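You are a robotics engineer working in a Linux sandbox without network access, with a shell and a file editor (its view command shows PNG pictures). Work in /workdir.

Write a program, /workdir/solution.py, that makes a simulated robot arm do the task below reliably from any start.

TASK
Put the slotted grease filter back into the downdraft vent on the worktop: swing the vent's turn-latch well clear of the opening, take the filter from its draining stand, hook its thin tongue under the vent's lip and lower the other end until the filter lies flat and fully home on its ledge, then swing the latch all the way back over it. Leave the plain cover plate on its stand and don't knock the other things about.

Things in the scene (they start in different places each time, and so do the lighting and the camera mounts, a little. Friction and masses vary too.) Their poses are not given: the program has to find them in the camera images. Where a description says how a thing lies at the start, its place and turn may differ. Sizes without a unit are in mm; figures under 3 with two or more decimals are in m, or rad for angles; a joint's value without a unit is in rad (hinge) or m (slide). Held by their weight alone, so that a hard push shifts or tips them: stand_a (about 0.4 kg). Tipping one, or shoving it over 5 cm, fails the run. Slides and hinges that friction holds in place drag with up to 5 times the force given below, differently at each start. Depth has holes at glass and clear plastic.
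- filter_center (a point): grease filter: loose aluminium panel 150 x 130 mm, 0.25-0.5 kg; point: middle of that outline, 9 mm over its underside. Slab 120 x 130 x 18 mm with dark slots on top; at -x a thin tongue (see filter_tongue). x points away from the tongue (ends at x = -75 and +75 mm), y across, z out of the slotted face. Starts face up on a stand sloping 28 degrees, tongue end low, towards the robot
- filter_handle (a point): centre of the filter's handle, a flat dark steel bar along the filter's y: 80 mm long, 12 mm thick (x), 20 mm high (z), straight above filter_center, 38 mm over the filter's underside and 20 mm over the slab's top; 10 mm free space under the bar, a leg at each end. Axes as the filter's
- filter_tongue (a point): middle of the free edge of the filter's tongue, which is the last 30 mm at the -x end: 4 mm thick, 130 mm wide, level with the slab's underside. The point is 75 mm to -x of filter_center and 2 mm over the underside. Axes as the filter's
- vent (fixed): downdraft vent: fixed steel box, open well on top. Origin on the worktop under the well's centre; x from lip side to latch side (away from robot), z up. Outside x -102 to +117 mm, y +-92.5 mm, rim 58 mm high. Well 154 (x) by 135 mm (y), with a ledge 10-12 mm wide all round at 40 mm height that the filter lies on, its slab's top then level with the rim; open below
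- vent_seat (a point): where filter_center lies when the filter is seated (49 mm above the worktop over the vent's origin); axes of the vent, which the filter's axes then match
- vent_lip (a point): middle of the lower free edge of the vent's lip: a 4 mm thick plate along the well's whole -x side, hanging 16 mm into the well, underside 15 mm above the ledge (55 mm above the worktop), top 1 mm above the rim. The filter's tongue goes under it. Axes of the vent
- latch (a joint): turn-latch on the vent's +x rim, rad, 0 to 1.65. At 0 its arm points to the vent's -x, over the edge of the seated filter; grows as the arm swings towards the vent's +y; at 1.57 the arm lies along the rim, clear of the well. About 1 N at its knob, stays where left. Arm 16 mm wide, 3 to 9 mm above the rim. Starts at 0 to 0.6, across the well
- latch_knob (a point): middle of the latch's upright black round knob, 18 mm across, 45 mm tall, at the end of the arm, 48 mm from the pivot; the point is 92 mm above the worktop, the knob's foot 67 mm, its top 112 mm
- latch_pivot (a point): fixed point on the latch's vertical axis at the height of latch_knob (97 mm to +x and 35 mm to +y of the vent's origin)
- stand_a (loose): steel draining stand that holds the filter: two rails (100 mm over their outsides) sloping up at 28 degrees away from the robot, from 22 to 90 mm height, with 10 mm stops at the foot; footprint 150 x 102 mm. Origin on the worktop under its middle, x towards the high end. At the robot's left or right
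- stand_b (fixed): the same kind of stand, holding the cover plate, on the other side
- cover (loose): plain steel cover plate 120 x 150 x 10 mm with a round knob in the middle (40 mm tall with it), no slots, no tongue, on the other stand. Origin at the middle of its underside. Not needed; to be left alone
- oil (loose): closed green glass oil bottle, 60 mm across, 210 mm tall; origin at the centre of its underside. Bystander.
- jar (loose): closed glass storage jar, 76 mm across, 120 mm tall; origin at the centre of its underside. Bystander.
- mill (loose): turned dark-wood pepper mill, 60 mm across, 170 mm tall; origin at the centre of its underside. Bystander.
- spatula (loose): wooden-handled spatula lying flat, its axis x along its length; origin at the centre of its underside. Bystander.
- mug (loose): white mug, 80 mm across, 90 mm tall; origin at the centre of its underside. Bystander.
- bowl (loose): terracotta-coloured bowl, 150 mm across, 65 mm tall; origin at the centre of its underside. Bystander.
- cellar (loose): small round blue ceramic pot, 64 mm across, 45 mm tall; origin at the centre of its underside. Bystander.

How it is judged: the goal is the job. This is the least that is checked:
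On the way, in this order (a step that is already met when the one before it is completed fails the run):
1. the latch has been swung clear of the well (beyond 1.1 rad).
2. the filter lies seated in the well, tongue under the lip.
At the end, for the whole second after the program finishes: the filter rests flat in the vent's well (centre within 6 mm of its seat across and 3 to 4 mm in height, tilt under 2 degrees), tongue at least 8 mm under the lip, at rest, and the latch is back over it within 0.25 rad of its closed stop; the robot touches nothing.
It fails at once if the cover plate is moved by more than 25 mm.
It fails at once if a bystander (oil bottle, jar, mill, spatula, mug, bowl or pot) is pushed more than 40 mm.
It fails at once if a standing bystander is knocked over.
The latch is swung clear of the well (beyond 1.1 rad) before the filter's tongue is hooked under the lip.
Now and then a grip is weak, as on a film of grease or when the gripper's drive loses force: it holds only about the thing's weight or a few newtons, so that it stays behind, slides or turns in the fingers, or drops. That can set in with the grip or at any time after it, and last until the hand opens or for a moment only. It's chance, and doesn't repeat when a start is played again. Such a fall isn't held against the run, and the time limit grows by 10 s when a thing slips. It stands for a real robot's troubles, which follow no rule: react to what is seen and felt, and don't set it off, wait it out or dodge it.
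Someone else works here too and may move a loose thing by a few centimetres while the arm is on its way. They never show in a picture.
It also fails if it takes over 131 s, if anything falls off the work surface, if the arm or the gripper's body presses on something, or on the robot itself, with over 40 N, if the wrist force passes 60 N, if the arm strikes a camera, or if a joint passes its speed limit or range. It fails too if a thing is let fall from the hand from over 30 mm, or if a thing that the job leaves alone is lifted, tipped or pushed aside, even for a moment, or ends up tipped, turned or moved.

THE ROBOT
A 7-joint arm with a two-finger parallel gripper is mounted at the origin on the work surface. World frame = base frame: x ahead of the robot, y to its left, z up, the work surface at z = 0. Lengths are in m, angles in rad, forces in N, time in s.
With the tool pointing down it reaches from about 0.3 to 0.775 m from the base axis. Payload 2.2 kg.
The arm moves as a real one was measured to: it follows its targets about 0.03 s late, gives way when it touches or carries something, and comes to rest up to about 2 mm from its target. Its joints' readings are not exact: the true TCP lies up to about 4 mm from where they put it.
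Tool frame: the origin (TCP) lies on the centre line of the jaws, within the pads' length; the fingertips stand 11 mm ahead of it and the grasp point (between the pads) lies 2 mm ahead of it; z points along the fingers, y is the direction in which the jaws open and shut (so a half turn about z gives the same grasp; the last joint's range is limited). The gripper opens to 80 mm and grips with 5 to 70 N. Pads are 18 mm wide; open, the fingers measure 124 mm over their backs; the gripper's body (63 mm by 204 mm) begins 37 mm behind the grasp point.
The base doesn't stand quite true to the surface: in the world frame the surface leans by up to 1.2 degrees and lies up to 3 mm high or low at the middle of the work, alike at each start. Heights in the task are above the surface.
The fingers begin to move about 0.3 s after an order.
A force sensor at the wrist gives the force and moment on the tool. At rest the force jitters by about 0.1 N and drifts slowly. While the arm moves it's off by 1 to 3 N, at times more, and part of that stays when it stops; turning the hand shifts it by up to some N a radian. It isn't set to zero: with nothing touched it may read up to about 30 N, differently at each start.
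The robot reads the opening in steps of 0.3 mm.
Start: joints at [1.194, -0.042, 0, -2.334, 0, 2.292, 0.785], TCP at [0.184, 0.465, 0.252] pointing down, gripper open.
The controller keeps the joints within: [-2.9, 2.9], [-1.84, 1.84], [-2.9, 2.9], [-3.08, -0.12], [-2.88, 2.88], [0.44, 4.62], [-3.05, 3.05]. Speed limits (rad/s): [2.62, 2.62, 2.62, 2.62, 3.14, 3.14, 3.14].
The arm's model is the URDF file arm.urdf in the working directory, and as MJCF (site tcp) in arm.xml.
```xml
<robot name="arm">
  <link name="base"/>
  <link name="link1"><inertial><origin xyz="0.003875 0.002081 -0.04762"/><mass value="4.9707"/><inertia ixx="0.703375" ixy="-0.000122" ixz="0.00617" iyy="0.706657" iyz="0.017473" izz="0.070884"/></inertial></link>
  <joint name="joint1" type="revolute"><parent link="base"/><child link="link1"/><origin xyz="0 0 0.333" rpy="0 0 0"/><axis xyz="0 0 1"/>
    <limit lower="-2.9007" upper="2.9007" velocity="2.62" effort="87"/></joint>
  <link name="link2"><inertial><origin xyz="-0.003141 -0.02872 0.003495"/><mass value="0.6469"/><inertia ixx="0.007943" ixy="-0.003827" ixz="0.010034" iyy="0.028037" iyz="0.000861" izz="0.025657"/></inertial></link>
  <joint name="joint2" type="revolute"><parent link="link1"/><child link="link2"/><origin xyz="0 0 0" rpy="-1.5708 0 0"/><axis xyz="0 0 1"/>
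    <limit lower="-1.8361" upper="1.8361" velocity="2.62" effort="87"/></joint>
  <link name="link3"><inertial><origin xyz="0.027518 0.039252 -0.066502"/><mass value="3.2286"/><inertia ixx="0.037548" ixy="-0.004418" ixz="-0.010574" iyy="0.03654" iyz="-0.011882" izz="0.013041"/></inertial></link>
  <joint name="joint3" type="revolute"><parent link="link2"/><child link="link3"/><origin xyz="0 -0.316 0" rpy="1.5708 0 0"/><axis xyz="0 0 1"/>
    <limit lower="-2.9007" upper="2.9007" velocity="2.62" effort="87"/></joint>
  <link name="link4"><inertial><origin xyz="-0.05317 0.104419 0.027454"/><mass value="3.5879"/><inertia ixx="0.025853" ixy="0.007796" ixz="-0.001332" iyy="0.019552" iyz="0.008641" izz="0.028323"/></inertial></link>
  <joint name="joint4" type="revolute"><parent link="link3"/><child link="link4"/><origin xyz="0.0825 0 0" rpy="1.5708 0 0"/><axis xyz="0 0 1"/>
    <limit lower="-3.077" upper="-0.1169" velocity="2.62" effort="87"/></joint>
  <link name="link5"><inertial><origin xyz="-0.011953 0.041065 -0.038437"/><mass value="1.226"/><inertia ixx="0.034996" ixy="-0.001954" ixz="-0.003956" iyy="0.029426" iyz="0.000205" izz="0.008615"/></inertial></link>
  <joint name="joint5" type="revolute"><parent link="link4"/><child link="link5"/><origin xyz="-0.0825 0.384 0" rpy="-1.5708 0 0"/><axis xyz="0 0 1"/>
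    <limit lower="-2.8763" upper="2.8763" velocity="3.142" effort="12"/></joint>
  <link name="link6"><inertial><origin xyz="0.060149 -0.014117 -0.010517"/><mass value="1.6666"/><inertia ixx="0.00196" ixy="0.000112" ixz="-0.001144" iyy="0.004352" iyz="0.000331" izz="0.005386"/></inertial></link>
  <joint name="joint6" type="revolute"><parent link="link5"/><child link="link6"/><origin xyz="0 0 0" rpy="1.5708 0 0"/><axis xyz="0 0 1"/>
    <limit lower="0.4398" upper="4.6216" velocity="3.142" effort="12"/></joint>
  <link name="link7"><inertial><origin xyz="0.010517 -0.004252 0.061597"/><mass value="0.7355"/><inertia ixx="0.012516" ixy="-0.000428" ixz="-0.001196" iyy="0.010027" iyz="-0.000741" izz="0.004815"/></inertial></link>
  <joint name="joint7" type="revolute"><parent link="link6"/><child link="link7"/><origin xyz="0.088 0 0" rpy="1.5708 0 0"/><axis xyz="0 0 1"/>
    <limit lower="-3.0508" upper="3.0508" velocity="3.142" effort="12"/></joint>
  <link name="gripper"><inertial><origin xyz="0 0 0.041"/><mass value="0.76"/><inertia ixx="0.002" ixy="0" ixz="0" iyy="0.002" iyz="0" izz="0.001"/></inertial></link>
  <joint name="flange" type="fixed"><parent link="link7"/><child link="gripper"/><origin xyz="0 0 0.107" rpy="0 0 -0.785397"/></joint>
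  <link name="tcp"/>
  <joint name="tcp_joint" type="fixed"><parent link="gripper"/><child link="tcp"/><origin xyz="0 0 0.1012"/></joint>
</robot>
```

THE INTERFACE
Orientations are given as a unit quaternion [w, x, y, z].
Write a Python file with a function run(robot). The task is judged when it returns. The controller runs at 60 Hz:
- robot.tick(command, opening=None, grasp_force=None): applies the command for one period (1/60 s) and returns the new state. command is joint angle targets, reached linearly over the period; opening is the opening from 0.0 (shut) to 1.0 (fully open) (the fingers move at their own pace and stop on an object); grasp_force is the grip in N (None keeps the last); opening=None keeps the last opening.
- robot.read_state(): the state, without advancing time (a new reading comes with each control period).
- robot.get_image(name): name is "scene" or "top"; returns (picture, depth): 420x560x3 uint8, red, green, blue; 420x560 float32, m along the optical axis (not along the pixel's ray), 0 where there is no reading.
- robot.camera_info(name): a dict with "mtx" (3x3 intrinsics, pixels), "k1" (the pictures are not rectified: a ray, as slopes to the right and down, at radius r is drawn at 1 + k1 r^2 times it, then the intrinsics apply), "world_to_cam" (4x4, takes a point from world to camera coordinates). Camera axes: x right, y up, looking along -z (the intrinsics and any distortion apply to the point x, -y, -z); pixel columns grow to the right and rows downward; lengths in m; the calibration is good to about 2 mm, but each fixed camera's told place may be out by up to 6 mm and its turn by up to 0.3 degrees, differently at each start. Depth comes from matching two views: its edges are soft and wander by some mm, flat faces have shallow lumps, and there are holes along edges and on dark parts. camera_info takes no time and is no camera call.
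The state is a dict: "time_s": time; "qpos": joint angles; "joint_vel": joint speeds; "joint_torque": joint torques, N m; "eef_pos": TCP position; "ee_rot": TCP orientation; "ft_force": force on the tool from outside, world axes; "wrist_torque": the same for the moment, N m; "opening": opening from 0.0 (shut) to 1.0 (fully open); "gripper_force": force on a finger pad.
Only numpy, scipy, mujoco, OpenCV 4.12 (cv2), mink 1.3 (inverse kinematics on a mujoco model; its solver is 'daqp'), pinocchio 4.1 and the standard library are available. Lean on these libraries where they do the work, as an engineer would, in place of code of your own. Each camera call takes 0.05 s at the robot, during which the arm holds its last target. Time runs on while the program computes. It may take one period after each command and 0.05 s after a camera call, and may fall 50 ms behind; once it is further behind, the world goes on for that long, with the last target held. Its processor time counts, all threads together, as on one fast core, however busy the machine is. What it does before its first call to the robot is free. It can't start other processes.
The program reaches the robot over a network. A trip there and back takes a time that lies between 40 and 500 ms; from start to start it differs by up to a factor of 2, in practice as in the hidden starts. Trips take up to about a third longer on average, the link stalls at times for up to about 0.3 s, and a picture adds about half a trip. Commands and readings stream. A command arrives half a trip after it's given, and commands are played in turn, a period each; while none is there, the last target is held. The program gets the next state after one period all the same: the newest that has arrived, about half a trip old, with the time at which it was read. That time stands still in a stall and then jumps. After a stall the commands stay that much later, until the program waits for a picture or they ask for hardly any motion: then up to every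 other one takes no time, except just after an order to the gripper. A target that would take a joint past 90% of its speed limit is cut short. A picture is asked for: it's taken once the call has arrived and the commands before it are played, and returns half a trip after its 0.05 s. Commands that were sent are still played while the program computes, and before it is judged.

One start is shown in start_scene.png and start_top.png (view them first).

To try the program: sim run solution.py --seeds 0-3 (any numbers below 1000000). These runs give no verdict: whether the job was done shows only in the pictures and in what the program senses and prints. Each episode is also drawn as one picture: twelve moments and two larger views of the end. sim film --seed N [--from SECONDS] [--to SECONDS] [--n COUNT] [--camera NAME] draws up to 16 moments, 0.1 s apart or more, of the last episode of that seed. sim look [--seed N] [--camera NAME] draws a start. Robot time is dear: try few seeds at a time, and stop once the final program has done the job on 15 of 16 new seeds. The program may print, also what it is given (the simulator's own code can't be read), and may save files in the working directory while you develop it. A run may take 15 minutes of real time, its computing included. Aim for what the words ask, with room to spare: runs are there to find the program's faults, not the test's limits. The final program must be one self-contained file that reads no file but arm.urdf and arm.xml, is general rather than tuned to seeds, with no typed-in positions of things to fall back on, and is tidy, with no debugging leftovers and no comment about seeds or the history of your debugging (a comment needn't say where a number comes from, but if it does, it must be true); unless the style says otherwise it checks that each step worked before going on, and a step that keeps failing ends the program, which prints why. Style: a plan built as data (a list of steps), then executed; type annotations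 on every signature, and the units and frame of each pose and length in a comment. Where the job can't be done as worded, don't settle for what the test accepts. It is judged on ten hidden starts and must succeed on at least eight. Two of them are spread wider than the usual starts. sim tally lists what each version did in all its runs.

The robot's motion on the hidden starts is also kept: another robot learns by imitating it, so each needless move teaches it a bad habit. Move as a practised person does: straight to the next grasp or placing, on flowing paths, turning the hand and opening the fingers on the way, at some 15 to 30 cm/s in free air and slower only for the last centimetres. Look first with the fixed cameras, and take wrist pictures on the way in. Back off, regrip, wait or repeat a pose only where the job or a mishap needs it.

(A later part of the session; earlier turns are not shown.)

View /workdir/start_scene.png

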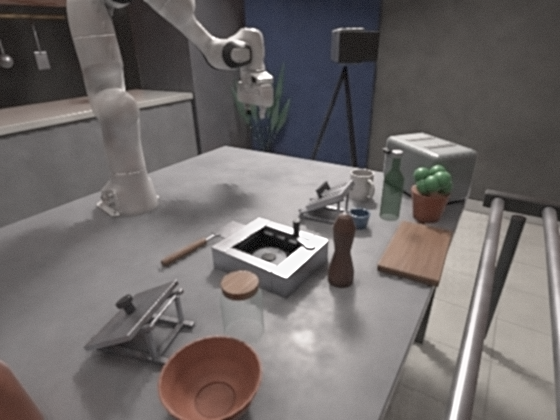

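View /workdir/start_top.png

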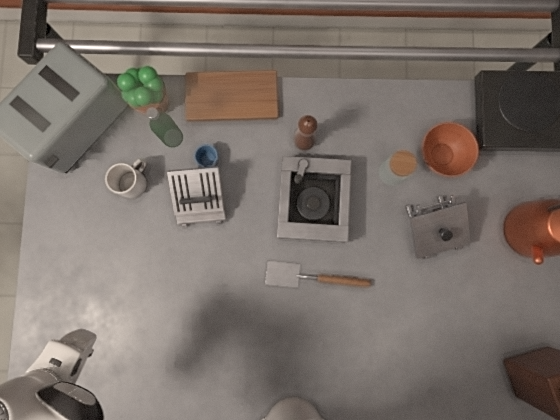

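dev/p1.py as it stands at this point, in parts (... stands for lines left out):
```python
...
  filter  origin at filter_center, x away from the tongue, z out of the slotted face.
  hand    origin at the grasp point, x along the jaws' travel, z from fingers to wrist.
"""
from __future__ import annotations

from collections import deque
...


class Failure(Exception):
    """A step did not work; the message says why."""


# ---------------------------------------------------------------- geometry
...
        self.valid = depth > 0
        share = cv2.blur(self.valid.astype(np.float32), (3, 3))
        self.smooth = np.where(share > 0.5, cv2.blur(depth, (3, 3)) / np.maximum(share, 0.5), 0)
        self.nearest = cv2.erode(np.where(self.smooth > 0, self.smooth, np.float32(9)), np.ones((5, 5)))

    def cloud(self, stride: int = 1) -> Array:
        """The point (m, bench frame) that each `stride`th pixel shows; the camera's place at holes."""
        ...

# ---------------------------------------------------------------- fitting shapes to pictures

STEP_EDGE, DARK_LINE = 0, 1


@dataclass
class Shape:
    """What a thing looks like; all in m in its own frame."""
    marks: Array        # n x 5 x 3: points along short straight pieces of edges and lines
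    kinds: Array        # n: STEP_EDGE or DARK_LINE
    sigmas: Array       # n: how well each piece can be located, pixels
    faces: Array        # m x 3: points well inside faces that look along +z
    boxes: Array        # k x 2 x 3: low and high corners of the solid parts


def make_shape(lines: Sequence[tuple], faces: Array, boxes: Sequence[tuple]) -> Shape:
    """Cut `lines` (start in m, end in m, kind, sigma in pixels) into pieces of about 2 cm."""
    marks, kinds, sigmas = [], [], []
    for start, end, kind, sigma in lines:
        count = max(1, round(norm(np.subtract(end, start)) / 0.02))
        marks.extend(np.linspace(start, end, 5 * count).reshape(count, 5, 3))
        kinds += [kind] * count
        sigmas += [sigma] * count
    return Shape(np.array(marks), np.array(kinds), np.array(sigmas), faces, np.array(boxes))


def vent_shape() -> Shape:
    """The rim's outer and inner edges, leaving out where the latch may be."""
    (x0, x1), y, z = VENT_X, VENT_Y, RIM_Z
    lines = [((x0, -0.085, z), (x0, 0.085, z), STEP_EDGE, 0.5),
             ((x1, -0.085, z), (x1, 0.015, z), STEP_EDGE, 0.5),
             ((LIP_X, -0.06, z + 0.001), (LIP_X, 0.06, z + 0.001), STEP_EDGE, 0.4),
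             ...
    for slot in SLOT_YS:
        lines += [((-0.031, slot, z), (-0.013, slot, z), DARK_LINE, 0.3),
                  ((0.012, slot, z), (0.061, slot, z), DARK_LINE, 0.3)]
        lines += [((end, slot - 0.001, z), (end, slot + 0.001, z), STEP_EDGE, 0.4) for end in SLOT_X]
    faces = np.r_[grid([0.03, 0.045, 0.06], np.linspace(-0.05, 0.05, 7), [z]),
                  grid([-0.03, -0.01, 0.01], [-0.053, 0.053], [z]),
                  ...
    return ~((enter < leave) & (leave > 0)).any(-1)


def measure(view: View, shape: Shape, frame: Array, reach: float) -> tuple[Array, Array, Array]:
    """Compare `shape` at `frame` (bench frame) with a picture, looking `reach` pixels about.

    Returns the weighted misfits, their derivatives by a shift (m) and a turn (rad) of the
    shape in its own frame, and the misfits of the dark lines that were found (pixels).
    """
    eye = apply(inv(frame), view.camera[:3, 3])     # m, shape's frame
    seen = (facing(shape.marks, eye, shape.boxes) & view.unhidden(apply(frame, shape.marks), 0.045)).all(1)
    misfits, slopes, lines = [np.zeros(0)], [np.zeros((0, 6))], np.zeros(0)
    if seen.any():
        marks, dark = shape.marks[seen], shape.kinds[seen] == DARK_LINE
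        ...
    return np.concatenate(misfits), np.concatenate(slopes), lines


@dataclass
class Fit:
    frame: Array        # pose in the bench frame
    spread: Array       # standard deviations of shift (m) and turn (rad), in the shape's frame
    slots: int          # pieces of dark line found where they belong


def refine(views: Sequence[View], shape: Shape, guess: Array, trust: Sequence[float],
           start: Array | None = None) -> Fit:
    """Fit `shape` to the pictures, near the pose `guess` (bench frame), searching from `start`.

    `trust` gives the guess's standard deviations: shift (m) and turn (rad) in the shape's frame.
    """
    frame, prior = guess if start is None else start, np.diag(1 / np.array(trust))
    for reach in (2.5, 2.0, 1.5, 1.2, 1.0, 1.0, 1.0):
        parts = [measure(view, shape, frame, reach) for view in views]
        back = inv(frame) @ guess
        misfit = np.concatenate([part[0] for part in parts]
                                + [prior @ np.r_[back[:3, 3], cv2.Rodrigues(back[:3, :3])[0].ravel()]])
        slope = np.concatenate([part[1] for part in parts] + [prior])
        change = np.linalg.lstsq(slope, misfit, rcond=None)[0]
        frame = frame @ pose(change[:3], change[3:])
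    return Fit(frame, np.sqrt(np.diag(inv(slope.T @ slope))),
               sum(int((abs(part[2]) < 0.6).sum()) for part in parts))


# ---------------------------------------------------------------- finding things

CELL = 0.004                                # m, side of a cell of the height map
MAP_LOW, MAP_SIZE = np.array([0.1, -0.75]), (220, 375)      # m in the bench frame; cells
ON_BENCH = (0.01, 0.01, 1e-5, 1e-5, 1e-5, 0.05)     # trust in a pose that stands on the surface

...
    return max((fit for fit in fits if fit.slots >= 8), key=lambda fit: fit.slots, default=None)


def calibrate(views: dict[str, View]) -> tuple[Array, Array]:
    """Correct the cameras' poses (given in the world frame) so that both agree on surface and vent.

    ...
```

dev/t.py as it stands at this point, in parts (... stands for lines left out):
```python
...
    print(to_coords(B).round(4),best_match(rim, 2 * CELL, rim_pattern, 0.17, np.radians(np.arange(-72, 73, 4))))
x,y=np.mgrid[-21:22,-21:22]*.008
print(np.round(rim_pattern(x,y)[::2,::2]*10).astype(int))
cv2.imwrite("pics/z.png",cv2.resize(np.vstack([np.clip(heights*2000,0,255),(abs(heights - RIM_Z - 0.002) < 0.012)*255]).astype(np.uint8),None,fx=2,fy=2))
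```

```bash
cd /workdir; python - <<'E'
s=open("dev/p1.py").read()
def rep(a,b):
    global s
    assert s.count(a)==1,a
    s=s.replace(a,b)
rep('''    """A step did not work; the message says why."""
''','''    """A step did not work: why, and the name of the step to go on from (None: the same one)."""

    def __init__(self, reason: str, resume: str | None = None) -> None:
        super().__init__(reason)
        self.resume = resume
''')
rep('''        self.nearest = cv2.erode(np.where(self.smooth > 0, self.smooth, np.float32(9)), np.ones((5, 5)))
''','''        self.nearest = cv2.erode(np.where(self.smooth > 0, self.smooth, np.float32(9)), np.ones((3, 3)))
        self.nearest[cv2.blur(share, (7, 7)) < 0.3] = 0     # wide holes are glass, which hides things
''')
rep('''def measure(view: View, shape: Shape, frame: Array, reach: float) -> tuple[Array, Array, Array]:
    """Compare `shape` at `frame` (bench frame) with a picture, looking `reach` pixels about.

    Returns the weighted misfits, their derivatives by a shift (m) and a turn (rad) of the
    shape in its own frame, and the misfits of the dark lines that were found (pixels).
    """
''','''@dataclass
class Evidence:
    """How a shape at some pose compares with one picture."""
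    misfits: Array      # in standard deviations
    slopes: Array       # their derivatives by a shift (m) and a turn (rad) in the shape's frame
    slots: int          # pieces of dark line found where they belong
    support: float      # marks and face points that agree, less a share of those that should


def locate_marks(view: View, pixels: Array, across: Array, dark: Array, reach: float) -> tuple[Array, Array]:
    """Offset (pixels, along `across`) and contrast of the edge or dark line near each row of `pixels`."""
    profile = sample(view.shade, pixels[:, :, None] + PROFILE[:, None] * across[:, None, None]).mean(1)
    profile = cv2.GaussianBlur(profile, (9, 1), 1.5)
    step = abs(profile[:, 11:-5] - profile[:, 5:-11])
    before, on, after = profile[:, :-16], profile[:, 8:-8], profile[:, 16:]
    dip = np.where(np.minimum(before, after) > on, (before + after) / 2 - on, 0)
    response, offsets = np.where(dark[:, None], dip, step), PROFILE[9:-9]
    left, middle, right = response[:, :-2], response[:, 1:-1], response[:, 2:]
    peaks = np.where((middle > left) & (middle >= right), middle, 0)
    at = np.arange(len(pixels)), (peaks * np.exp(-0.5 * (offsets / reach) ** 2)).argmax(1)
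    bend = np.maximum(2 * middle[at] - left[at] - right[at], 1e-9)
    return offsets[at[1]] + np.clip(0.125 * (right[at] - left[at]) / bend, -0.25, 0.25), peaks[at]


def measure(view: View, shape: Shape, frame: Array, reach: float) -> Evidence:
    """Compare `shape` at `frame` (bench frame) with a picture, looking `reach` pixels about."""
''')
a=s.index("    misfits, slopes, lines = [np.zeros(0)]");b=s.index("@dataclass\nclass Fit")
s=s[:a]+'''    grazing = eye[2] < 0.3 * norm(eye)
    if grazing:
        seen &= ~shape.painted
    pixels, depth = view.project(apply(frame, shape.faces))
    height = (depth - sample(view.smooth, pixels)) / depth * (eye[2] - shape.faces[:, 2])    # m off the face
    shown = facing(shape.faces, eye, shape.boxes) & view.unhidden(apply(frame, shape.faces), 0.045) & ~grazing
    weight = (shown & (abs(height) < 0.012)) / (0.003 * depth ** 2 + 0.001) / np.hypot(1, height / 0.004)
    normal = np.tile((0.0, 0.0, 1.0), (len(height), 1))
    misfits, slopes = height * weight, np.c_[normal, np.cross(shape.faces, normal)] * weight[:, None]
    support = 0.5 * (np.exp(-0.5 * (height / (0.004 * reach)) ** 2) - 0.3)[shown].sum()
    if not seen.any():
        return Evidence(misfits, slopes, 0, support)
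    marks, dark = shape.marks[seen], shape.kinds[seen] == DARK_LINE
    pixels = view.project(apply(frame, marks))[0]
    across = (pixels[:, -1] - pixels[:, 0])[:, ::-1] * (1, -1)
    across /= norm(across, axis=1, keepdims=True)
    shift, contrast = locate_marks(view, pixels, across, dark, reach)
    strength = np.minimum(contrast / 0.15, 1) * (contrast > 0.04)
    weight = strength / shape.sigmas[seen] / np.hypot(1, shift / (0.6 * reach))
    nudged = view.project(apply(frame, marks[:, 2:3] + 1e-4 * np.eye(3)))[0]
    gradient = ((nudged - pixels[:, 2:3]) * across[:, None]).sum(-1) / 1e-4
    support += ((strength * np.exp(-0.5 * (shift / (0.6 * reach)) ** 2) - 0.3) * (1 + dark)).sum()
    return Evidence(np.r_[misfits, shift * weight],
                    np.r_[slopes, np.c_[gradient, np.cross(marks[:, 2], gradient)] * weight[:, None]],
                    int((dark & (strength > 0.5) & (abs(shift) < 0.6)).sum()), support)


'''+s[b:]
a=s.index("@dataclass\nclass Fit");b=s.index("# ---------------------------------------------------------------- finding")
s=s[:a]+'''@dataclass
class Fit:
    """A shape's best pose, with the evidence for it summed over the pictures."""
    frame: Array        # bench frame
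    slots: int
    support: float


def refine(views: Sequence[View], shape: Shape, guess: Array, trust: Sequence[float]) -> Fit:
    """Fit `shape` to the pictures, near the pose `guess` (bench frame).

    `trust` gives the guess's standard deviations: shift (m) and turn (rad) in the shape's frame.
    """
    frame, prior = guess, np.diag(1 / np.array(trust))
    for reach in (2.5, 2.0, 1.5, 1.2, 1.0, 1.0, 1.0):
        parts = [measure(view, shape, frame, reach) for view in views]
        back = inv(frame) @ guess
        misfits = np.concatenate([part.misfits for part in parts]
                                 + [prior @ np.r_[back[:3, 3], cv2.Rodrigues(back[:3, :3])[0].ravel()]])
        change = np.linalg.lstsq(np.concatenate([part.slopes for part in parts] + [prior]), misfits, rcond=None)[0]
        frame = frame @ pose(change[:3], change[3:])
    return Fit(frame, sum(part.slots for part in parts), sum(part.support for part in parts))


'''+s[b:]
rep("STEP_EDGE, DARK_LINE = 0, 1","STEP_EDGE, DARK_LINE, LINE_END = 0, 1, 2")
rep("n: STEP_EDGE or DARK_LINE","n: STEP_EDGE, DARK_LINE or LINE_END")
rep("z), STEP_EDGE, 0.4) for end in SLOT_X]","z), LINE_END, 0.4) for end in SLOT_X]")
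rep("seen &= ~shape.painted","seen &= shape.kinds == STEP_EDGE")
rep("MAP_LOW, MAP_SIZE = np.array([0.1, -0.75]), (220, 375)","MAP_LOW, MAP_SIZE = np.array([0.1, -0.752]), (220, 376)")
rep('''def calibrate(''','''def track_filter(top: View, last: Array) -> Fit | None:
    """Find the filter, perhaps partly hidden, within some centimetres of `last` (bench frame)."""
    before = last @ SLAB_MIDDLE
    middle = match_slots(top, before, 0.07, np.radians(np.arange(-28, 29, 4)))[1]
    # It slid over the surface, so it keeps its height and slope.
    ray = middle[:3, 3] - top.camera[:3, 3]
    place = middle[:3, 3] + ray * (before[2, 3] - middle[2, 3]) / ray[2]
    guess = from_coords((*place, to_coords(middle)[3], *to_coords(last)[4:])) @ inv(SLAB_MIDDLE)
    fits = [settle_filter([top], refine([top], FILTER_SHAPE, start, (0.01, 0.01, 0.005, 0.02, 0.02, 0.1)).frame)
            for start in (last, guess)]
    best = max(fits, key=lambda fit: fit.support)
    return best if best.slots >= 3 and best.support > 8 else None


def find_held_filter(views: Sequence[View], hand: Array, held: Array) -> Fit:
    """Fit the filter in the hand (bench frame), where it should be at `held` (hand frame) but may have slipped."""
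    firm = refine(views, FILTER_SHAPE, hand @ held, (0.004, 0.004, 0.003, 0.006, 0.006, 0.008))
    guesses = [hand @ pose((0, side, -drop), (roll, 0, 0)) @ held
               for side in (-0.008, 0, 0.008) for drop in (0, 0.008) for roll in np.radians(np.arange(-30, 31, 6))]
    guesses.sort(key=lambda guess: -sum(measure(view, FILTER_SHAPE, guess, 2.0).support for view in views))
    slipped = max((refine(views, FILTER_SHAPE, guess, (0.004, 0.006, 0.006, 0.08, 0.02, 0.01))
                   for guess in guesses[:3]), key=lambda fit: fit.support)
    return slipped if slipped.support > firm.support + 6 else firm


def lies_flush(view: View, vent: Array) -> bool | None:
    """Whether a slab's top fills the well level with the rim; None if too little of the well is in sight."""
    local = apply(inv(vent), view.cloud()[view.valid])
    local = local[(local[:, 2] < 0.09) & (norm(local[:, :2], axis=1) < 0.1)]
    errors = []
    for x in (-0.028, 0.04):
        for y in (-0.042, 0.0, 0.042):
            heights = local[(abs(local[:, :2] - (x, y)) < (0.012, 0.016)).all(1), 2]
            if len(heights) >= 25:
                errors.append(abs(np.percentile(heights, 35) - RIM_Z))
    return bool(sorted(errors)[-2] < 0.004) if len(errors) >= 3 else None


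def calibrate(''')
open("dev/p1.py","w").write(s)

s=open("dev/p2.py").read()
a=s.index("    def update(");b=s.index("        self.floors = np.stack")
s=s[:a]+'''    def update(self, top: View, arm: Array, filter_frame: Array | None) -> None:
        """Take in a picture, leaving out the arm (points along it, m) and the filter (pose); bench frame."""
        hidden = np.zeros(top.depth.shape, np.uint8)
        for pixel, depth in zip(*top.project(arm)):
            cv2.circle(hidden, tuple(pixel.astype(int).tolist()), int(0.09 * top.focal[0] / depth), 1, -1)
        points = top.cloud()[top.valid & (hidden == 0)]
        points = points[points[:, 2] < 0.3]
        if filter_frame is not None:
            local = apply(inv(filter_frame), points)
            on_filter = (abs(local) < (0.085, 0.075, 0.05)).all(1)
            points[on_filter, 2] -= np.maximum(local[on_filter, 2] + 0.012, 0)
        heights = height_map(points + (0, 0, 1)) - 1        # -1 where nothing was seen
        self.heights = np.where(heights > -0.5, heights, self.heights)
        # Of the glass bottle only the cap has depth: give what is that tall the bottle's width.
        solid = np.maximum(self.heights, cv2.dilate(self.heights * (self.heights > 0.19), disc(0.018)))
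'''+s[b:].replace("cv2.dilate(self.heights, disc(step","cv2.dilate(solid, disc(step")
rep('''        inward = ''','''        line[:, 4:] = goal[4:] + (1 - share) ** 2 * (start - goal)[4:] if goal[4] > start[4] else line[:, 4:]
        inward = ''') if 0 else None
a=s.index("# ---------------------------------------------------------------- the arm")
s=s[:a]+'''# ---------------------------------------------------------------- the arm

RATE = 60                   # control periods a second
FULL_OPENING = 0.08         # m
FINGER_DELAY = 0.3          # s from an order to the fingers' moving
FAST, LEAVE, NEAR = 0.27, 0.16, 0.1     # m/s: in free air, moving off, and for the last centimetres
JOINT_SPEEDS = np.array([1.1, 1.1, 1.1, 1.2, 1.5, 1.5, 1.7])    # rad/s
BLEND = 0.45                # s over which starts, stops and corners are rounded
OVERLOAD = 25.0             # N at the wrist that halts any move
TCP_IN_HAND = np.array([[0, 1, 0, 0], [1, 0, 0, 0], [0, 0, -1, 0.002], [0, 0, 0, 1]], float)    # pose
Leg = tuple[Array, float]   # hand pose to reach (coords, bench frame) and the speed to it (m/s)
Order = tuple[float, float]     # gap between the fingers (m) and grip (N)


class Arm:
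    """Streams hand paths (bench frame) to the robot and keeps its latest readings."""

    def __init__(self, robot: Any) -> None:
        model = mujoco.MjModel.from_xml_path("arm.xml")
        self.solver = mink.Configuration(model)
        self.reach = mink.FrameTask("tcp", "site", position_cost=1.0, orientation_cost=0.5)
        self.posture = mink.PostureTask(model, cost=np.array([0, 0, 1.5e-3, 0, 0, 0, 0]))
        self.limits = [mink.ConfigurationLimit(model, min_distance_from_limits=0.06)]
        self.robot = robot
        self.state = robot.read_state()
        self.posture.set_target(self.state["qpos"])
        self.bench = np.eye(4)                                              # pose in the world frame
        self.sent = deque([self.state["qpos"]], maxlen=2 * RATE)            # joint targets (rad), newest first
        self.lags = deque([RATE // 2], maxlen=15)                           # periods from command to reading
        self.forces = deque([self.state["ft_force"]], maxlen=6)             # N, world frame
        self.unloaded = self.state["ft_force"]                              # N, world frame
        self.order: Order = (FULL_OPENING, 20.0)
        self.last_pinch: Array | None = None        # hand's pose (bench frame) when the pads last pressed

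    def hand_at(self, joints: Array) -> Array:
        """Pose (bench frame) of the hand at joint angles (rad)."""
        self.solver.update(joints)
        tcp = self.solver.get_transform_frame_to_world("tcp", "site").as_matrix()
        return inv(self.bench) @ tcp @ inv(TCP_IN_HAND)

    def target(self) -> Array:
        """Pose (bench frame) that the hand was last sent to."""
        return self.hand_at(self.sent[0])

    def hand(self) -> Array:
        """Pose (bench frame) of the hand by the latest reading."""
        return self.hand_at(self.state["qpos"])

    def skeleton(self) -> Array:
        """Points (m, bench frame) along the links and the hand's body."""
        body = apply(self.target(), grid([-0.05, 0.0, 0.05], [0.0], [0.02, 0.07]))
        joints = apply(inv(self.bench), self.solver.data.xpos)
        return np.r_[np.linspace(joints[:-1], joints[1:], 6).reshape(-1, 3), body]

    def width(self) -> float:
        """The gap between the fingers (m)."""
        return self.state["opening"] * FULL_OPENING

    def force(self) -> Array:
        """The wrist force (N, world frame) over the last 0.1 s, with the sensor's offset still in it."""
        return np.mean(self.forces, 0)

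    def pushed(self, limit: float) -> Callable[[], bool]:
        """A test of whether the wrist force has changed by over `limit` (N) from what it is now."""
        before = self.force()
        return lambda: bool(norm(self.force() - before) > limit)

    def refresh(self) -> None:
        """Take up the readings again after waiting for a picture."""
        self.state = self.robot.read_state()
        self.forces.clear()
        self.forces.append(self.state["ft_force"])

    def tick(self, joints: Array) -> None:
        """One control period towards joint angles (rad)."""
        self.sent.appendleft(joints)
        self.state = self.robot.tick(joints, self.order[0] / FULL_OPENING, self.order[1])
        self.forces.append(self.state["ft_force"])
        if norm(self.state["joint_vel"]) > 0.2:
            self.lags.append(int(norm(np.array(self.sent) - self.state["qpos"], axis=1).argmin()))
        if self.state["gripper_force"] > 1.0 and self.width() > 0.006:
            self.last_pinch = self.hand()

    def hold(self, seconds: float) -> None:
        """Keep still."""
        for _ in range(round(seconds * RATE)):
            self.tick(self.sent[0])

    def plan(self, legs: Sequence[Leg]) -> Array:
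        """Joint angles (rad) for each control period along `legs`, smoothed into one flowing move."""
        here = to_coords(self.target())
        joints, times = [self.sent[0]], [0.0]
        for goal, speed in legs:
            length = norm((goal - here)[:3])
            count = int(max(length / 0.012, norm((goal - here)[3:]) / 0.05)) + 1
            for frame in from_coords(np.linspace(here, goal, count + 1)[1:]):
                joints.append(self.solve(frame))
                turning = (abs(joints[-1] - joints[-2]) / JOINT_SPEEDS).max()
                times.append(times[-1] + max(length / count / speed, turning, 1e-4))
            here = goal
        window = np.hanning(round(BLEND * RATE) + 2)[1:-1]
        clock = np.arange(1 - len(window), times[-1] * RATE + len(window)) / RATE
        return np.stack([np.convolve(np.interp(clock, times, column), window / window.sum(), "valid")
                         for column in np.transpose(joints)], 1)

    def solve(self, frame: Array) -> Array:
        """Joint angles (rad) for a hand pose (bench frame) close to the one solved last."""
        self.reach.set_target(mink.SE3.from_matrix(self.bench @ frame @ TCP_IN_HAND))
        for _ in range(12):
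            step = mink.solve_ik(self.solver, [self.reach, self.posture], 1.0, "daqp", damping=1e-4, limits=self.limits)
            self.solver.integrate_inplace(step, 1.0)
            error = norm(self.reach.compute_error(self.solver))
            if error < 2e-4:
                break
        if error > 0.02:
            raise Failure("the way leads out of the arm's reach")
        return self.solver.q

    def move(self, legs: Sequence[Leg], stop: Callable[[], bool] = lambda: False,
             on_arrival: Order | None = None) -> bool:
        """Flow through `legs`; returns False if `stop` or a hard push called a halt on the way.

        The order `on_arrival` is timed so that the fingers move as the hand arrives.
        """
        path = self.plan(legs)
        limit = max(OVERLOAD, norm(self.force() - self.unloaded) + 10)      # N; it may always back off
        for index, joints in enumerate(path):
            if on_arrival and len(path) - index <= FINGER_DELAY * RATE:
                self.order = on_arrival
            self.tick(joints)
            if stop() or norm(self.force() - self.unloaded) > limit:
                for place in index + np.cumsum(np.linspace(1, 0, 11)[1:]):
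                    self.tick(np.array([np.interp(place, range(len(path)), column) for column in path.T]))
                self.hold(np.median(self.lags) / RATE)      # until the readings show where it stopped
                return False
        return True

    def await_grip(self) -> float:
        """Wait until the closing fingers have stopped; returns the gap (m)."""
        for _ in range(round(1.5 * RATE)):
            self.tick(self.sent[0])
            if self.state["gripper_force"] > 0.5 * self.order[1] or self.width() < 0.003:
                break
        return self.width()

    def let_go(self, width: float) -> None:
        """Open the fingers to `width` (m), giving them time to come off."""
        self.order = (width, self.order[1])
        self.hold(FINGER_DELAY + 0.03)
'''
open("dev/p2.py","w").write(s)
E
cat > dev/p3.py <<'E'


# ---------------------------------------------------------------- the job

LATCH_OPEN, LATCH_SHUT = 1.56, -0.04        # rad; shut is aimed a little past the stop
KNOB_GRASP_Z, KNOB_HOVER_Z = 0.1, 0.148     # m, vent frame
KNOB_GAP, HANDLE_GAP = 0.044, 0.052         # m between the fingers on the way in
KNOB_GRIP, HANDLE_GRIP = 10.0, 60.0         # N
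GRASP = pose((0.001, 0, HANDLE_Z))          # hand in the filter frame; a little uphill, to spare the stand's stops
# The tongue tip's way in: x and z (m, vent frame), the filter's slope (degrees), speed (m/s).
OVER_WELL = ((-0.044, 0.088, 18, FAST), (-0.048, 0.072, 18, NEAR))
HOOK_AND_LOWER = ((-0.050, 0.062, 18, 0.04),
                  (-0.052, 0.053, 18, 0.018),       # the tongue enters between the side walls
                  (-0.056, 0.0435, 17, 0.035),
                  (-0.0750, 0.0425, 13, 0.035),     # and slides under the lip
                  (-0.0750, 0.0410, 4, 0.04),
                  (-0.0745, 0.0375, 0, 0.025))      # pressed lightly on the ledge
SIDE_NUDGES = (0.0, 0.002, -0.002, 0.004, -0.004)   # m along the vent's y, one for each try at hooking


@dataclass
class Job:
    """What the robot knows; poses are in the bench frame unless said otherwise."""
    robot: Any
    arm: Arm
    obstacles: Obstacles = field(default_factory=Obstacles)
    cameras: dict[str, Array] = field(default_factory=dict)
    vent: Array = field(default_factory=lambda: np.eye(4))
    latch: float = 0.0                      # rad
    filter: Array | None = None             # where it lies; None when that is not known
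    held: Array = field(default_factory=lambda: inv(GRASP))     # the filter's pose in the hand frame
    way_out: list[Leg] = field(default_factory=list)            # how the next move must begin
    jams: int = 0                           # tries at hooking that met an obstacle

    def look(self, name: str) -> View:
        """A picture from the camera `name`."""
        view = View(*self.robot.get_image(name), self.robot.camera_info(name), self.cameras[name])
        self.arm.refresh()
        return view

    def travel(self, legs: Sequence[Leg], body: Array = HAND_POINTS) -> list[Leg]:
        """The way out of the present spot, a clear route for `body` (m, hand frame), then `legs`."""
        way, self.way_out = self.way_out, []
        start = way[-1][0] if way else to_coords(self.arm.target())
        route = self.obstacles.route(start, legs[0][0], body)
        return [*way, *((coords, FAST) for coords in route[1:]), *legs[1:]]

    def release(self, gap: float) -> None:
        """Open the fingers to `gap` (m); the next move first draws them straight back."""
        self.arm.let_go(gap)
        self.way_out = [(to_coords(self.arm.target() @ pose((0, 0, 0.048))), LEAVE)]

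    def tongue_leg(self, x: float, z: float, slope: float, speed: float, y: float = 0.0) -> Leg:
        """The leg that puts the tongue's tip at x, y, z (m, vent frame) with the filter at `slope` (degrees)."""
        frame = self.vent @ pose((x, y, z), (0, -np.radians(slope), 0)) @ pose(-TONGUE_TIP)
        return to_coords(frame @ inv(self.held)), speed

    def dropped(self) -> bool:
        """Whether the fingers have closed on nothing."""
        return self.arm.width() < 0.6 * HANDLE_WIDTH


def survey(job: Job) -> None:
    """Find the surface, the vent, the latch, the filter and the things in the way."""
    job.cameras = {name: inv(job.robot.camera_info(name)["world_to_cam"]) for name in ("top", "scene")}
    views = {name: job.look(name) for name in job.cameras}
    job.arm.bench, job.vent = calibrate(views)
    job.cameras = {name: view.camera for name, view in views.items()}
    latch, fit = find_latch(list(views.values()), job.vent), find_filter(views["top"])
    if latch is None or fit is None:
        raise Failure(f"the {'filter' if fit is None else 'latch'} is not to be seen")
    job.latch, job.filter = latch, fit.frame
    job.obstacles.update(views["top"], job.arm.skeleton(), job.filter)


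def latch_arc(job: Job, goal: float) -> Array:
    """Hand poses (coords, bench frame) that take the knob to the angle `goal` (rad).

    The jaws face along the knob's path and turn with it, as far as the neighbours allow.
    """
    angles = np.linspace(job.latch, goal, 16)
    tangent = np.pi / 2 - angles        # rad, vent frame
    places = apply(job.vent, np.c_[knob_at(angles), np.full(len(angles), KNOB_GRASP_Z)])
    vent_yaw, hand_yaw = to_coords(job.vent)[3], to_coords(job.arm.target())[3]
    arcs = []
    for follow in (1.0, 0.5, 0.0):
        for offset in np.radians(np.arange(-135, 31, 15)):
            yaws = tangent.mean() + follow * (tangent - tangent.mean()) + offset
            arc = np.c_[places, vent_yaw + yaws, np.zeros((len(angles), 2))]
            cost = (12 * job.obstacles.crowding(arc, BODY_POINTS).max() ** 3 + 0.3 * (1 - follow)
                    + np.mean(np.sin(yaws - tangent) ** 2) + 0.1 * abs(arc[0, 3] - hand_yaw))
            arcs.append((cost, arc))
    return min(arcs, key=lambda option: option[0])[1]


def swing_latch(job: Job, goal: float) -> None:
    """Take the knob, swing it to `goal` (rad) and let go."""
    arm, arc = job.arm, latch_arc(job, goal)
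    hover = arc[0] + (0, 0, KNOB_HOVER_Z - KNOB_GRASP_Z, 0, 0, 0)
    arm.order, arm.last_pinch = (KNOB_GAP, KNOB_GRIP), None
    done = arm.move(job.travel([(hover, FAST), (arc[0], NEAR)]), on_arrival=(0.0, KNOB_GRIP))
    if done:
        arm.hold(0.25)
        done = arm.move([(coords, 0.08) for coords in arc[1:]], stop=lambda: arm.width() < 0.6 * KNOB_WIDTH)
    job.release(KNOB_GAP)
    if not done:
        arm.move(job.travel([(hover + (0, 0, 0.03, 0, 0, 0), FAST)]))
        sense_latch(job, [job.look("scene"), job.look("top")])
        raise Failure("the hand lost the knob or met something")


def sense_latch(job: Job, views: Sequence[View]) -> None:
    """Update the latch's angle from pictures or, if it is hidden, from where the fingers last held the knob."""
    angle = find_latch(views, job.vent)
    if angle is not None:
        job.latch = angle
    elif job.arm.last_pinch is not None:
        arm = (inv(job.vent) @ job.arm.last_pinch)[:2, 3] - PIVOT       # m, vent frame
        if abs(norm(arm) - LATCH_ARM) < 0.015:
            job.latch = float(np.arctan2(arm[1], -arm[0]))


def open_latch(job: Job) -> None:
    """Swing the latch along the rim; the next step's picture checks it."""
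    swing_latch(job, LATCH_OPEN)


def search_filter(job: Job) -> None:
    """Find a filter that has got away, moving the arm out of the top camera's sight if need be."""
    top = job.look("top")
    fit = find_filter(top)
    if fit is None or fit.slots < 11:
        x, y = job.arm.target()[:2, 3]
        bearing = np.arctan2(y, x) + (0.75 if y > -0.15 else -0.5)      # rad, round the base
        aside = np.array([0.42 * np.cos(bearing), 0.42 * np.sin(bearing), 0.28, bearing / 2, 0, 0])
        job.arm.move(job.travel([(aside, FAST)]))
        top = job.look("top")
        fit = find_filter(top)
    if fit is None:
        raise Failure("the filter is not to be seen lying face up")
    job.filter = fit.frame
    job.obstacles.update(top, job.arm.skeleton(), job.filter)


def reach_filter(job: Job) -> None:
    """Go to just above the handle and look again: is the filter still there, and the latch clear?"""
    arm = job.arm
    arm.order = (HANDLE_GAP, HANDLE_GRIP)
    if job.filter is None:
        search_filter(job)
    if not arm.move(job.travel([(to_coords(job.filter @ GRASP @ pose((0, 0, 0.06))), FAST)])):
        job.release(HANDLE_GAP)
        raise Failure("the hand met something on its way")
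    top = job.look("top")
    fit = track_filter(top, job.filter)
    job.filter = None if fit is None else fit.frame
    job.obstacles.update(top, arm.skeleton(), job.filter)
    sense_latch(job, [top])
    if job.latch < 1.3:
        raise Failure(f"the latch is only at {job.latch:.2f} rad", "open the latch")
    if job.filter is None:
        raise Failure("the filter is no longer where it was")


def way_out_of_well(job: Job) -> list[Leg]:
    """Legs that unhook the held filter, if its tongue is in the well, and raise it over the rim."""
    frame = inv(job.vent) @ job.arm.target() @ job.held      # filter in the vent frame
    x, y, z = apply(frame, TONGUE_TIP)
    if not (-WELL_X - 0.005 < x < -0.03 and abs(y) < 0.012 and z < RIM_Z - 0.003):
        return []
    legs = [job.tongue_leg(x, z, 14, 0.05, y)] if to_coords(frame)[4] > -np.radians(14) else []
    return legs + [job.tongue_leg(max(x, -0.053), z + 0.001, 18, 0.05, y), job.tongue_leg(-0.048, 0.072, 18, NEAR, y)]


def grasp_filter(job: Job) -> None:
    """Close the fingers on the handle."""
    arm, grasp = job.arm, job.filter @ GRASP
    if job.obstacles.crowding(to_coords(grasp)[None], BODY_POINTS)[0] == 1:
        raise Failure("there is no room for the hand at the handle", "reach for the filter")
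    legs = [(to_coords(grasp @ pose((0, 0, 0.04))), LEAVE), (to_coords(grasp), NEAR)]
    arrived = arm.move(legs, stop=arm.pushed(10.0), on_arrival=(0.0, HANDLE_GRIP))
    if not arrived or abs(arm.await_grip() - HANDLE_WIDTH) > 0.003:
        job.release(HANDLE_GAP)
        raise Failure("the fingers did not close on the handle", "reach for the filter")
    job.held = pose((0, 0, -HANDLE_Z))
    job.way_out = way_out_of_well(job) or [(to_coords(pose((0, 0, 0.035)) @ grasp), 0.13)]


def check_still_held(job: Job) -> None:
    """If the filter has left the fingers, prepare to fetch it again."""
    if not job.dropped():
        return
    pinch = job.arm.last_pinch
    if pinch is None or norm((pinch - job.filter @ GRASP)[:3, 3]) > 0.035:      # else it stayed behind
        job.filter = None
    height = job.arm.target()[2, 3]
    job.way_out = [(to_coords(pose((0, 0, 0.14 - height)) @ job.arm.target()), LEAVE)] if height < 0.12 else []
    raise Failure("the filter slipped from the fingers", "reach for the filter")


def carry_filter(job: Job) -> None:
    """Bring the tongue just over the well and measure how the filter sits in the hand."""
    arm = job.arm
    legs = [job.tongue_leg(*row) for row in OVER_WELL]
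    arrived = arm.move(job.travel(legs, np.r_[HAND_POINTS, apply(job.held, FILTER_POINTS)]), stop=job.dropped)
    check_still_held(job)
    if not arrived:
        job.way_out = [(to_coords(pose((0, 0, 0.04)) @ arm.target()), NEAR)]
        raise Failure("the filter met something on its way")


def hook_filter(job: Job) -> None:
    """Line the filter up by sight, hook its tongue under the lip, lower it and let go once it lies flush."""
    arm = job.arm
    views = [job.look("scene"), job.look("top")]
    check_still_held(job)
    fit = find_held_filter(views, arm.hand(), job.held)
    mark("held", arm.hand(), job.held, job.vent, job.cameras, arm.bench, arm.target(), fit.frame)
    print("  held", (to_coords(inv(arm.hand() @ job.held) @ fit.frame) * 1e3).round(1), fit.slots, round(fit.support, 1))
    job.held = inv(arm.target()) @ fit.frame
    job.obstacles.update(views[1], np.r_[arm.skeleton(), apply(fit.frame, FILTER_POINTS / 2)], None)
    nudge = SIDE_NUDGES[job.jams % len(SIDE_NUDGES)]
    jammed = arm.pushed(11.0)
    down = arm.move([job.tongue_leg(*row, nudge) for row in HOOK_AND_LOWER], stop=lambda: jammed() or job.dropped())
    flush = lies_flush(job.look("scene"), job.vent)
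    tip_z = apply(inv(job.vent) @ arm.target() @ job.held, TONGUE_TIP)[2]       # m, vent frame
    print("  down", down, "flush", flush, round(tip_z, 4), (arm.force() - arm.unloaded).round(1))
    if flush or (flush is None and tip_z < LEDGE_Z and not job.dropped()):
        job.release(KNOB_GAP)
        job.filter = job.vent @ pose((0, 0, SEAT_Z))
        return
    check_still_held(job)
    job.jams += 1
    arm.move(way_out_of_well(job) or [job.tongue_leg(*OVER_WELL[1], nudge)], stop=job.dropped)
    raise Failure("the filter did not go home")


def close_latch(job: Job) -> None:
    """Swing the latch back to its stop."""
    swing_latch(job, LATCH_SHUT)


def withdraw(job: Job) -> None:
    """Lift the hand clear and check the latch and the filter."""
    job.way_out = []
    job.arm.move([(to_coords(pose((0, 0, 0.08)) @ job.arm.target()), LEAVE)])
    scene = job.look("scene")
    sense_latch(job, [scene])
    flush = lies_flush(scene, job.vent)
    print("  final latch", round(job.latch, 2), "flush", flush)
    if flush is False:
        job.filter = None
        raise Failure("the filter does not lie flush", "open the latch")
    if job.latch > 0.17:
        raise Failure(f"the latch is still at {job.latch:.2f} rad", "close the latch")


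@dataclass(frozen=True)
class Step:
    """One step of the plan; its action raises Failure if its check shows that it did not work."""
    name: str
    action: Callable[[Job], None]
    tries: int = 3


PLAN = [Step("survey the worktop", survey),
        Step("open the latch", open_latch),
        Step("reach for the filter", reach_filter, tries=4),
        Step("grasp the filter", grasp_filter),
        Step("carry the filter", carry_filter, tries=4),
        Step("hook and lower the filter", hook_filter, tries=len(SIDE_NUDGES)),
        Step("close the latch", close_latch),
        Step("withdraw", withdraw)]


def run(robot: Any) -> None:
    """Execute the plan, going back to an earlier step where a check fails."""
    job = Job(robot, Arm(robot))
    names = [step.name for step in PLAN]
    failures = dict.fromkeys(names, 0)
    index = 0
    while index < len(PLAN):
        step = PLAN[index]
        try:
            mark(step.name)
            step.action(job)
            index += 1
        except Failure as failure:
            failures[step.name] += 1
            print(f"{job.arm.state['time_s']:.1f} s, {step.name}: {failure}")
            if failures[step.name] >= step.tries:
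                print(f"Giving up: '{step.name}' failed {step.tries} times; the last time, {failure}.")
                return
            index = names.index(failure.resume or step.name)
    print(f"Done: the filter is seated and the latch is at {job.latch:.2f} rad.")
E
python - <<'E'
s=open("/workdir/dev/p2.py").read()
a=s.index("# Points (m) on the lower");b=s.index("FILTER_POINTS =")
s=s[:a]+'''# Points (m, hand frame) on the underside of the gripper's body and wrist, and with the fingers added.
BODY_POINTS = np.r_[grid(np.linspace(-0.102, 0.102, 11), [-0.032, 0.0, 0.032], [0.037]),
                    grid([-0.05, 0.0, 0.05], [-0.06, 0.06], [0.1])]
HAND_POINTS = np.r_[BODY_POINTS, grid([-0.04, -0.02, 0.02, 0.04], [0.0], [-0.009])]
# Points (m, filter frame) on the filter's underside.
'''+s[b:]
open("/workdir/dev/p2.py","w").write(s)
E
cat > dev/kin.py <<'E'
# offline: kinematics, obstacle map and routes on the captured starts, with a stand-in robot
import sys,time
exec(open("dev/p1.py").read().replace("from __future__ import annotations","")+open("dev/p2.py").read()+open("dev/p3.py").read())
from common import load
np.set_printoptions(precision=2,suppress=True,linewidth=220)
class R:
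    def __init__(s,d): s.d=d;s.st=dict(d["state"]);s.Q=[]
    def read_state(s): return s.st
    def tick(s,q,o,f): s.Q.append(q);s.st=dict(s.st,qpos=q);return s.st
    def camera_info(s,n): return s.d[n+"_info"]
    def get_image(s,n): return s.d[n][0]
ims=[]
for i in range(12):
    r=R(load(i));job=Job(r,Arm(r));arm=job.arm;t=time.process_time();survey(job);t1=time.process_time()
    arc=latch_arc(job,LATCH_OPEN);open_latch(job);t2=time.process_time();job.latch=1.56;n0=len(r.Q)
    arm.move(job.travel([(to_coords(job.filter @ GRASP @ pose((0, 0, 0.06))), FAST)]));g=job.filter@GRASP;arm.move([(to_coords(g),NEAR)]);n1=len(r.Q)
    cg=job.obstacles.crowding(to_coords(g)[None],BODY_POINTS)
    job.way_out=[(to_coords(pose((0, 0, 0.035)) @ g), 0.13)];carry_filter(job);n2=len(r.Q)
    arm.move([job.tongue_leg(*row) for row in HOOK_AND_LOWER]);job.release(.04);arc2=latch_arc(job,LATCH_SHUT);close_latch(job)
    Q=np.array(r.Q);P=np.array([to_coords(arm.hand_at(q)) for q in Q]);vy=to_coords(job.vent)[3]
    print(i,"t %.2f %.2f"%(t1-t,t2-t1),"dur %.1f carry %.1f"%(len(Q)/60,(n2-n1)/60),"v",abs(np.diff(Q,axis=0)).max(0)*60,"q3,5,6,7",Q.min(0)[[2,4,6]],Q.max(0)[[2,4,5,6]],"arc",np.degrees(np.r_[arc[[0,-1],3],arc2[[0,-1],3]]-vy).round(),job.obstacles.crowding(arc,BODY_POINTS).max().round(2),cg,"z %.2f"%P[n1:n2,2].max())
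    im=cv2.applyColorMap(np.clip(job.obstacles.floors[0]*1100,0,255).astype(np.uint8),cv2.COLORMAP_TURBO);im=cv2.resize(im,None,fx=1.7,fy=1.7)
    for a,b,c in((0,n0,(255,255,255)),(n0,n1,(0,255,255)),(n1,n2,(255,0,255))): cv2.polylines(im,[((P[a:b,:2]-MAP_LOW)/CELL*1.7)[:,::-1].astype(np.int32)],False,c,1)
    ims.append(im[::-1,::-1])
cv2.imwrite("pics/z.png",np.vstack([np.hstack(ims[i:i+3]) for i in range(0,12,3)]))
E
OMP_NUM_THREADS=1 python dev/kin.py
```

View /workdir/pics/z.png

```text
0 t 0.24 0.03 dur 18.3 carry 2.8 v [0.92 0.64 0.5  1.05 1.09 0.66 1.65] q3,5,6,7 [-0.29 -0.27 -2.58] [0.31 1.32 2.99 0.79] arc [59.  1.  1. 92.] 0.17 [0.] z 0.21
1 t 0.20 0.03 dur 17.8 carry 2.4 v [0.64 0.69 0.28 0.88 0.79 0.6  1.69] q3,5,6,7 [-0.4  -0.67 -1.57] [0.19 0.31 2.99 1.27] arc [ -70. -113.   61.   61.] 0.17 [0.] z 0.21
2 t 0.22 0.03 dur 18.4 carry 3.0 v [0.93 0.64 0.6  1.05 1.29 0.56 1.7 ] q3,5,6,7 [-0.33 -0.93 -2.58] [0.54 1.05 2.98 0.79] arc [59.  1.  1. 92.] 0.0 [0.] z 0.21
3 t 0.21 0.03 dur 19.7 carry 3.6 v [0.76 0.63 0.67 0.94 1.5  0.61 1.68] q3,5,6,7 [-0.54 -1.19 -1.69] [0.   0.43 3.1  0.83] arc [44. 15. 46. 46.] 0.83 [0.] z 0.16
4 t 0.21 0.03 dur 17.5 carry 2.5 v [0.84 0.68 0.5  0.78 1.17 0.64 1.7 ] q3,5,6,7 [-0.51 -0.64 -2.29] [0.19 0.33 3.08 0.79] arc [72.  1.  1. 92.] 0.0 [0.] z 0.18
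5 t 0.21 0.03 dur 17.8 carry 2.3 v [0.98 0.66 0.59 1.11 0.93 0.77 1.63] q3,5,6,7 [-0.31 -0.16 -2.21] [0.23 0.97 3.04 0.79] arc [79.  1.  1. 92.] 0.0 [0.] z 0.18
6 t 0.21 0.04 dur 17.1 carry 2.0 v [1.1  0.8  0.81 1.16 1.2  0.98 1.65] q3,5,6,7 [-0.84 -0.68 -1.95] [0.17 0.32 3.07 0.79] arc [ 76. -14. -14.  77.] 0.17 [0.] z 0.21
7 t 0.21 0.03 dur 17.4 carry 2.3 v [1.1  0.62 0.85 1.01 0.83 0.61 1.66] q3,5,6,7 [-0.31 -0.31 -1.46] [0.36 0.3  3.25 0.79] arc [ 30. -29. -29.  62.] 0.17 [0.] z 0.18
8 t 0.21 0.04 dur 18.2 carry 2.5 v [0.82 0.83 0.41 1.18 0.89 0.65 1.62] q3,5,6,7 [-0.34 -0.21 -2.31] [0.22 0.76 2.92 0.79] arc [86.  1.  1. 92.] 0.17 [0.] z 0.21
9 t 0.20 0.03 dur 17.7 carry 2.3 v [0.93 0.68 0.64 1.19 1.29 0.86 1.7 ] q3,5,6,7 [-0.31 -0.25 -2.78] [0.28 1.42 2.96 0.79] arc [64.  1.  1. 92.] 0.17 [0.] z 0.21
10 t 0.21 0.03 dur 17.4 carry 2.5 v [0.77 0.63 0.41 0.85 0.85 0.67 1.67] q3,5,6,7 [-0.51 -0.54 -2.2 ] [0.19 0.33 3.07 0.79] arc [63.  1.  1. 92.] 0.0 [0.] z 0.21
11 t 0.22 0.04 dur 18.5 carry 3.0 v [1.1  1.08 1.1  1.13 1.48 1.05 1.7 ] q3,5,6,7 [-2.28 -1.61 -2.64] [0.   0.29 3.39 0.79] arc [82.  1.  1. 92.] 0.17 [0.] z 0.21
```

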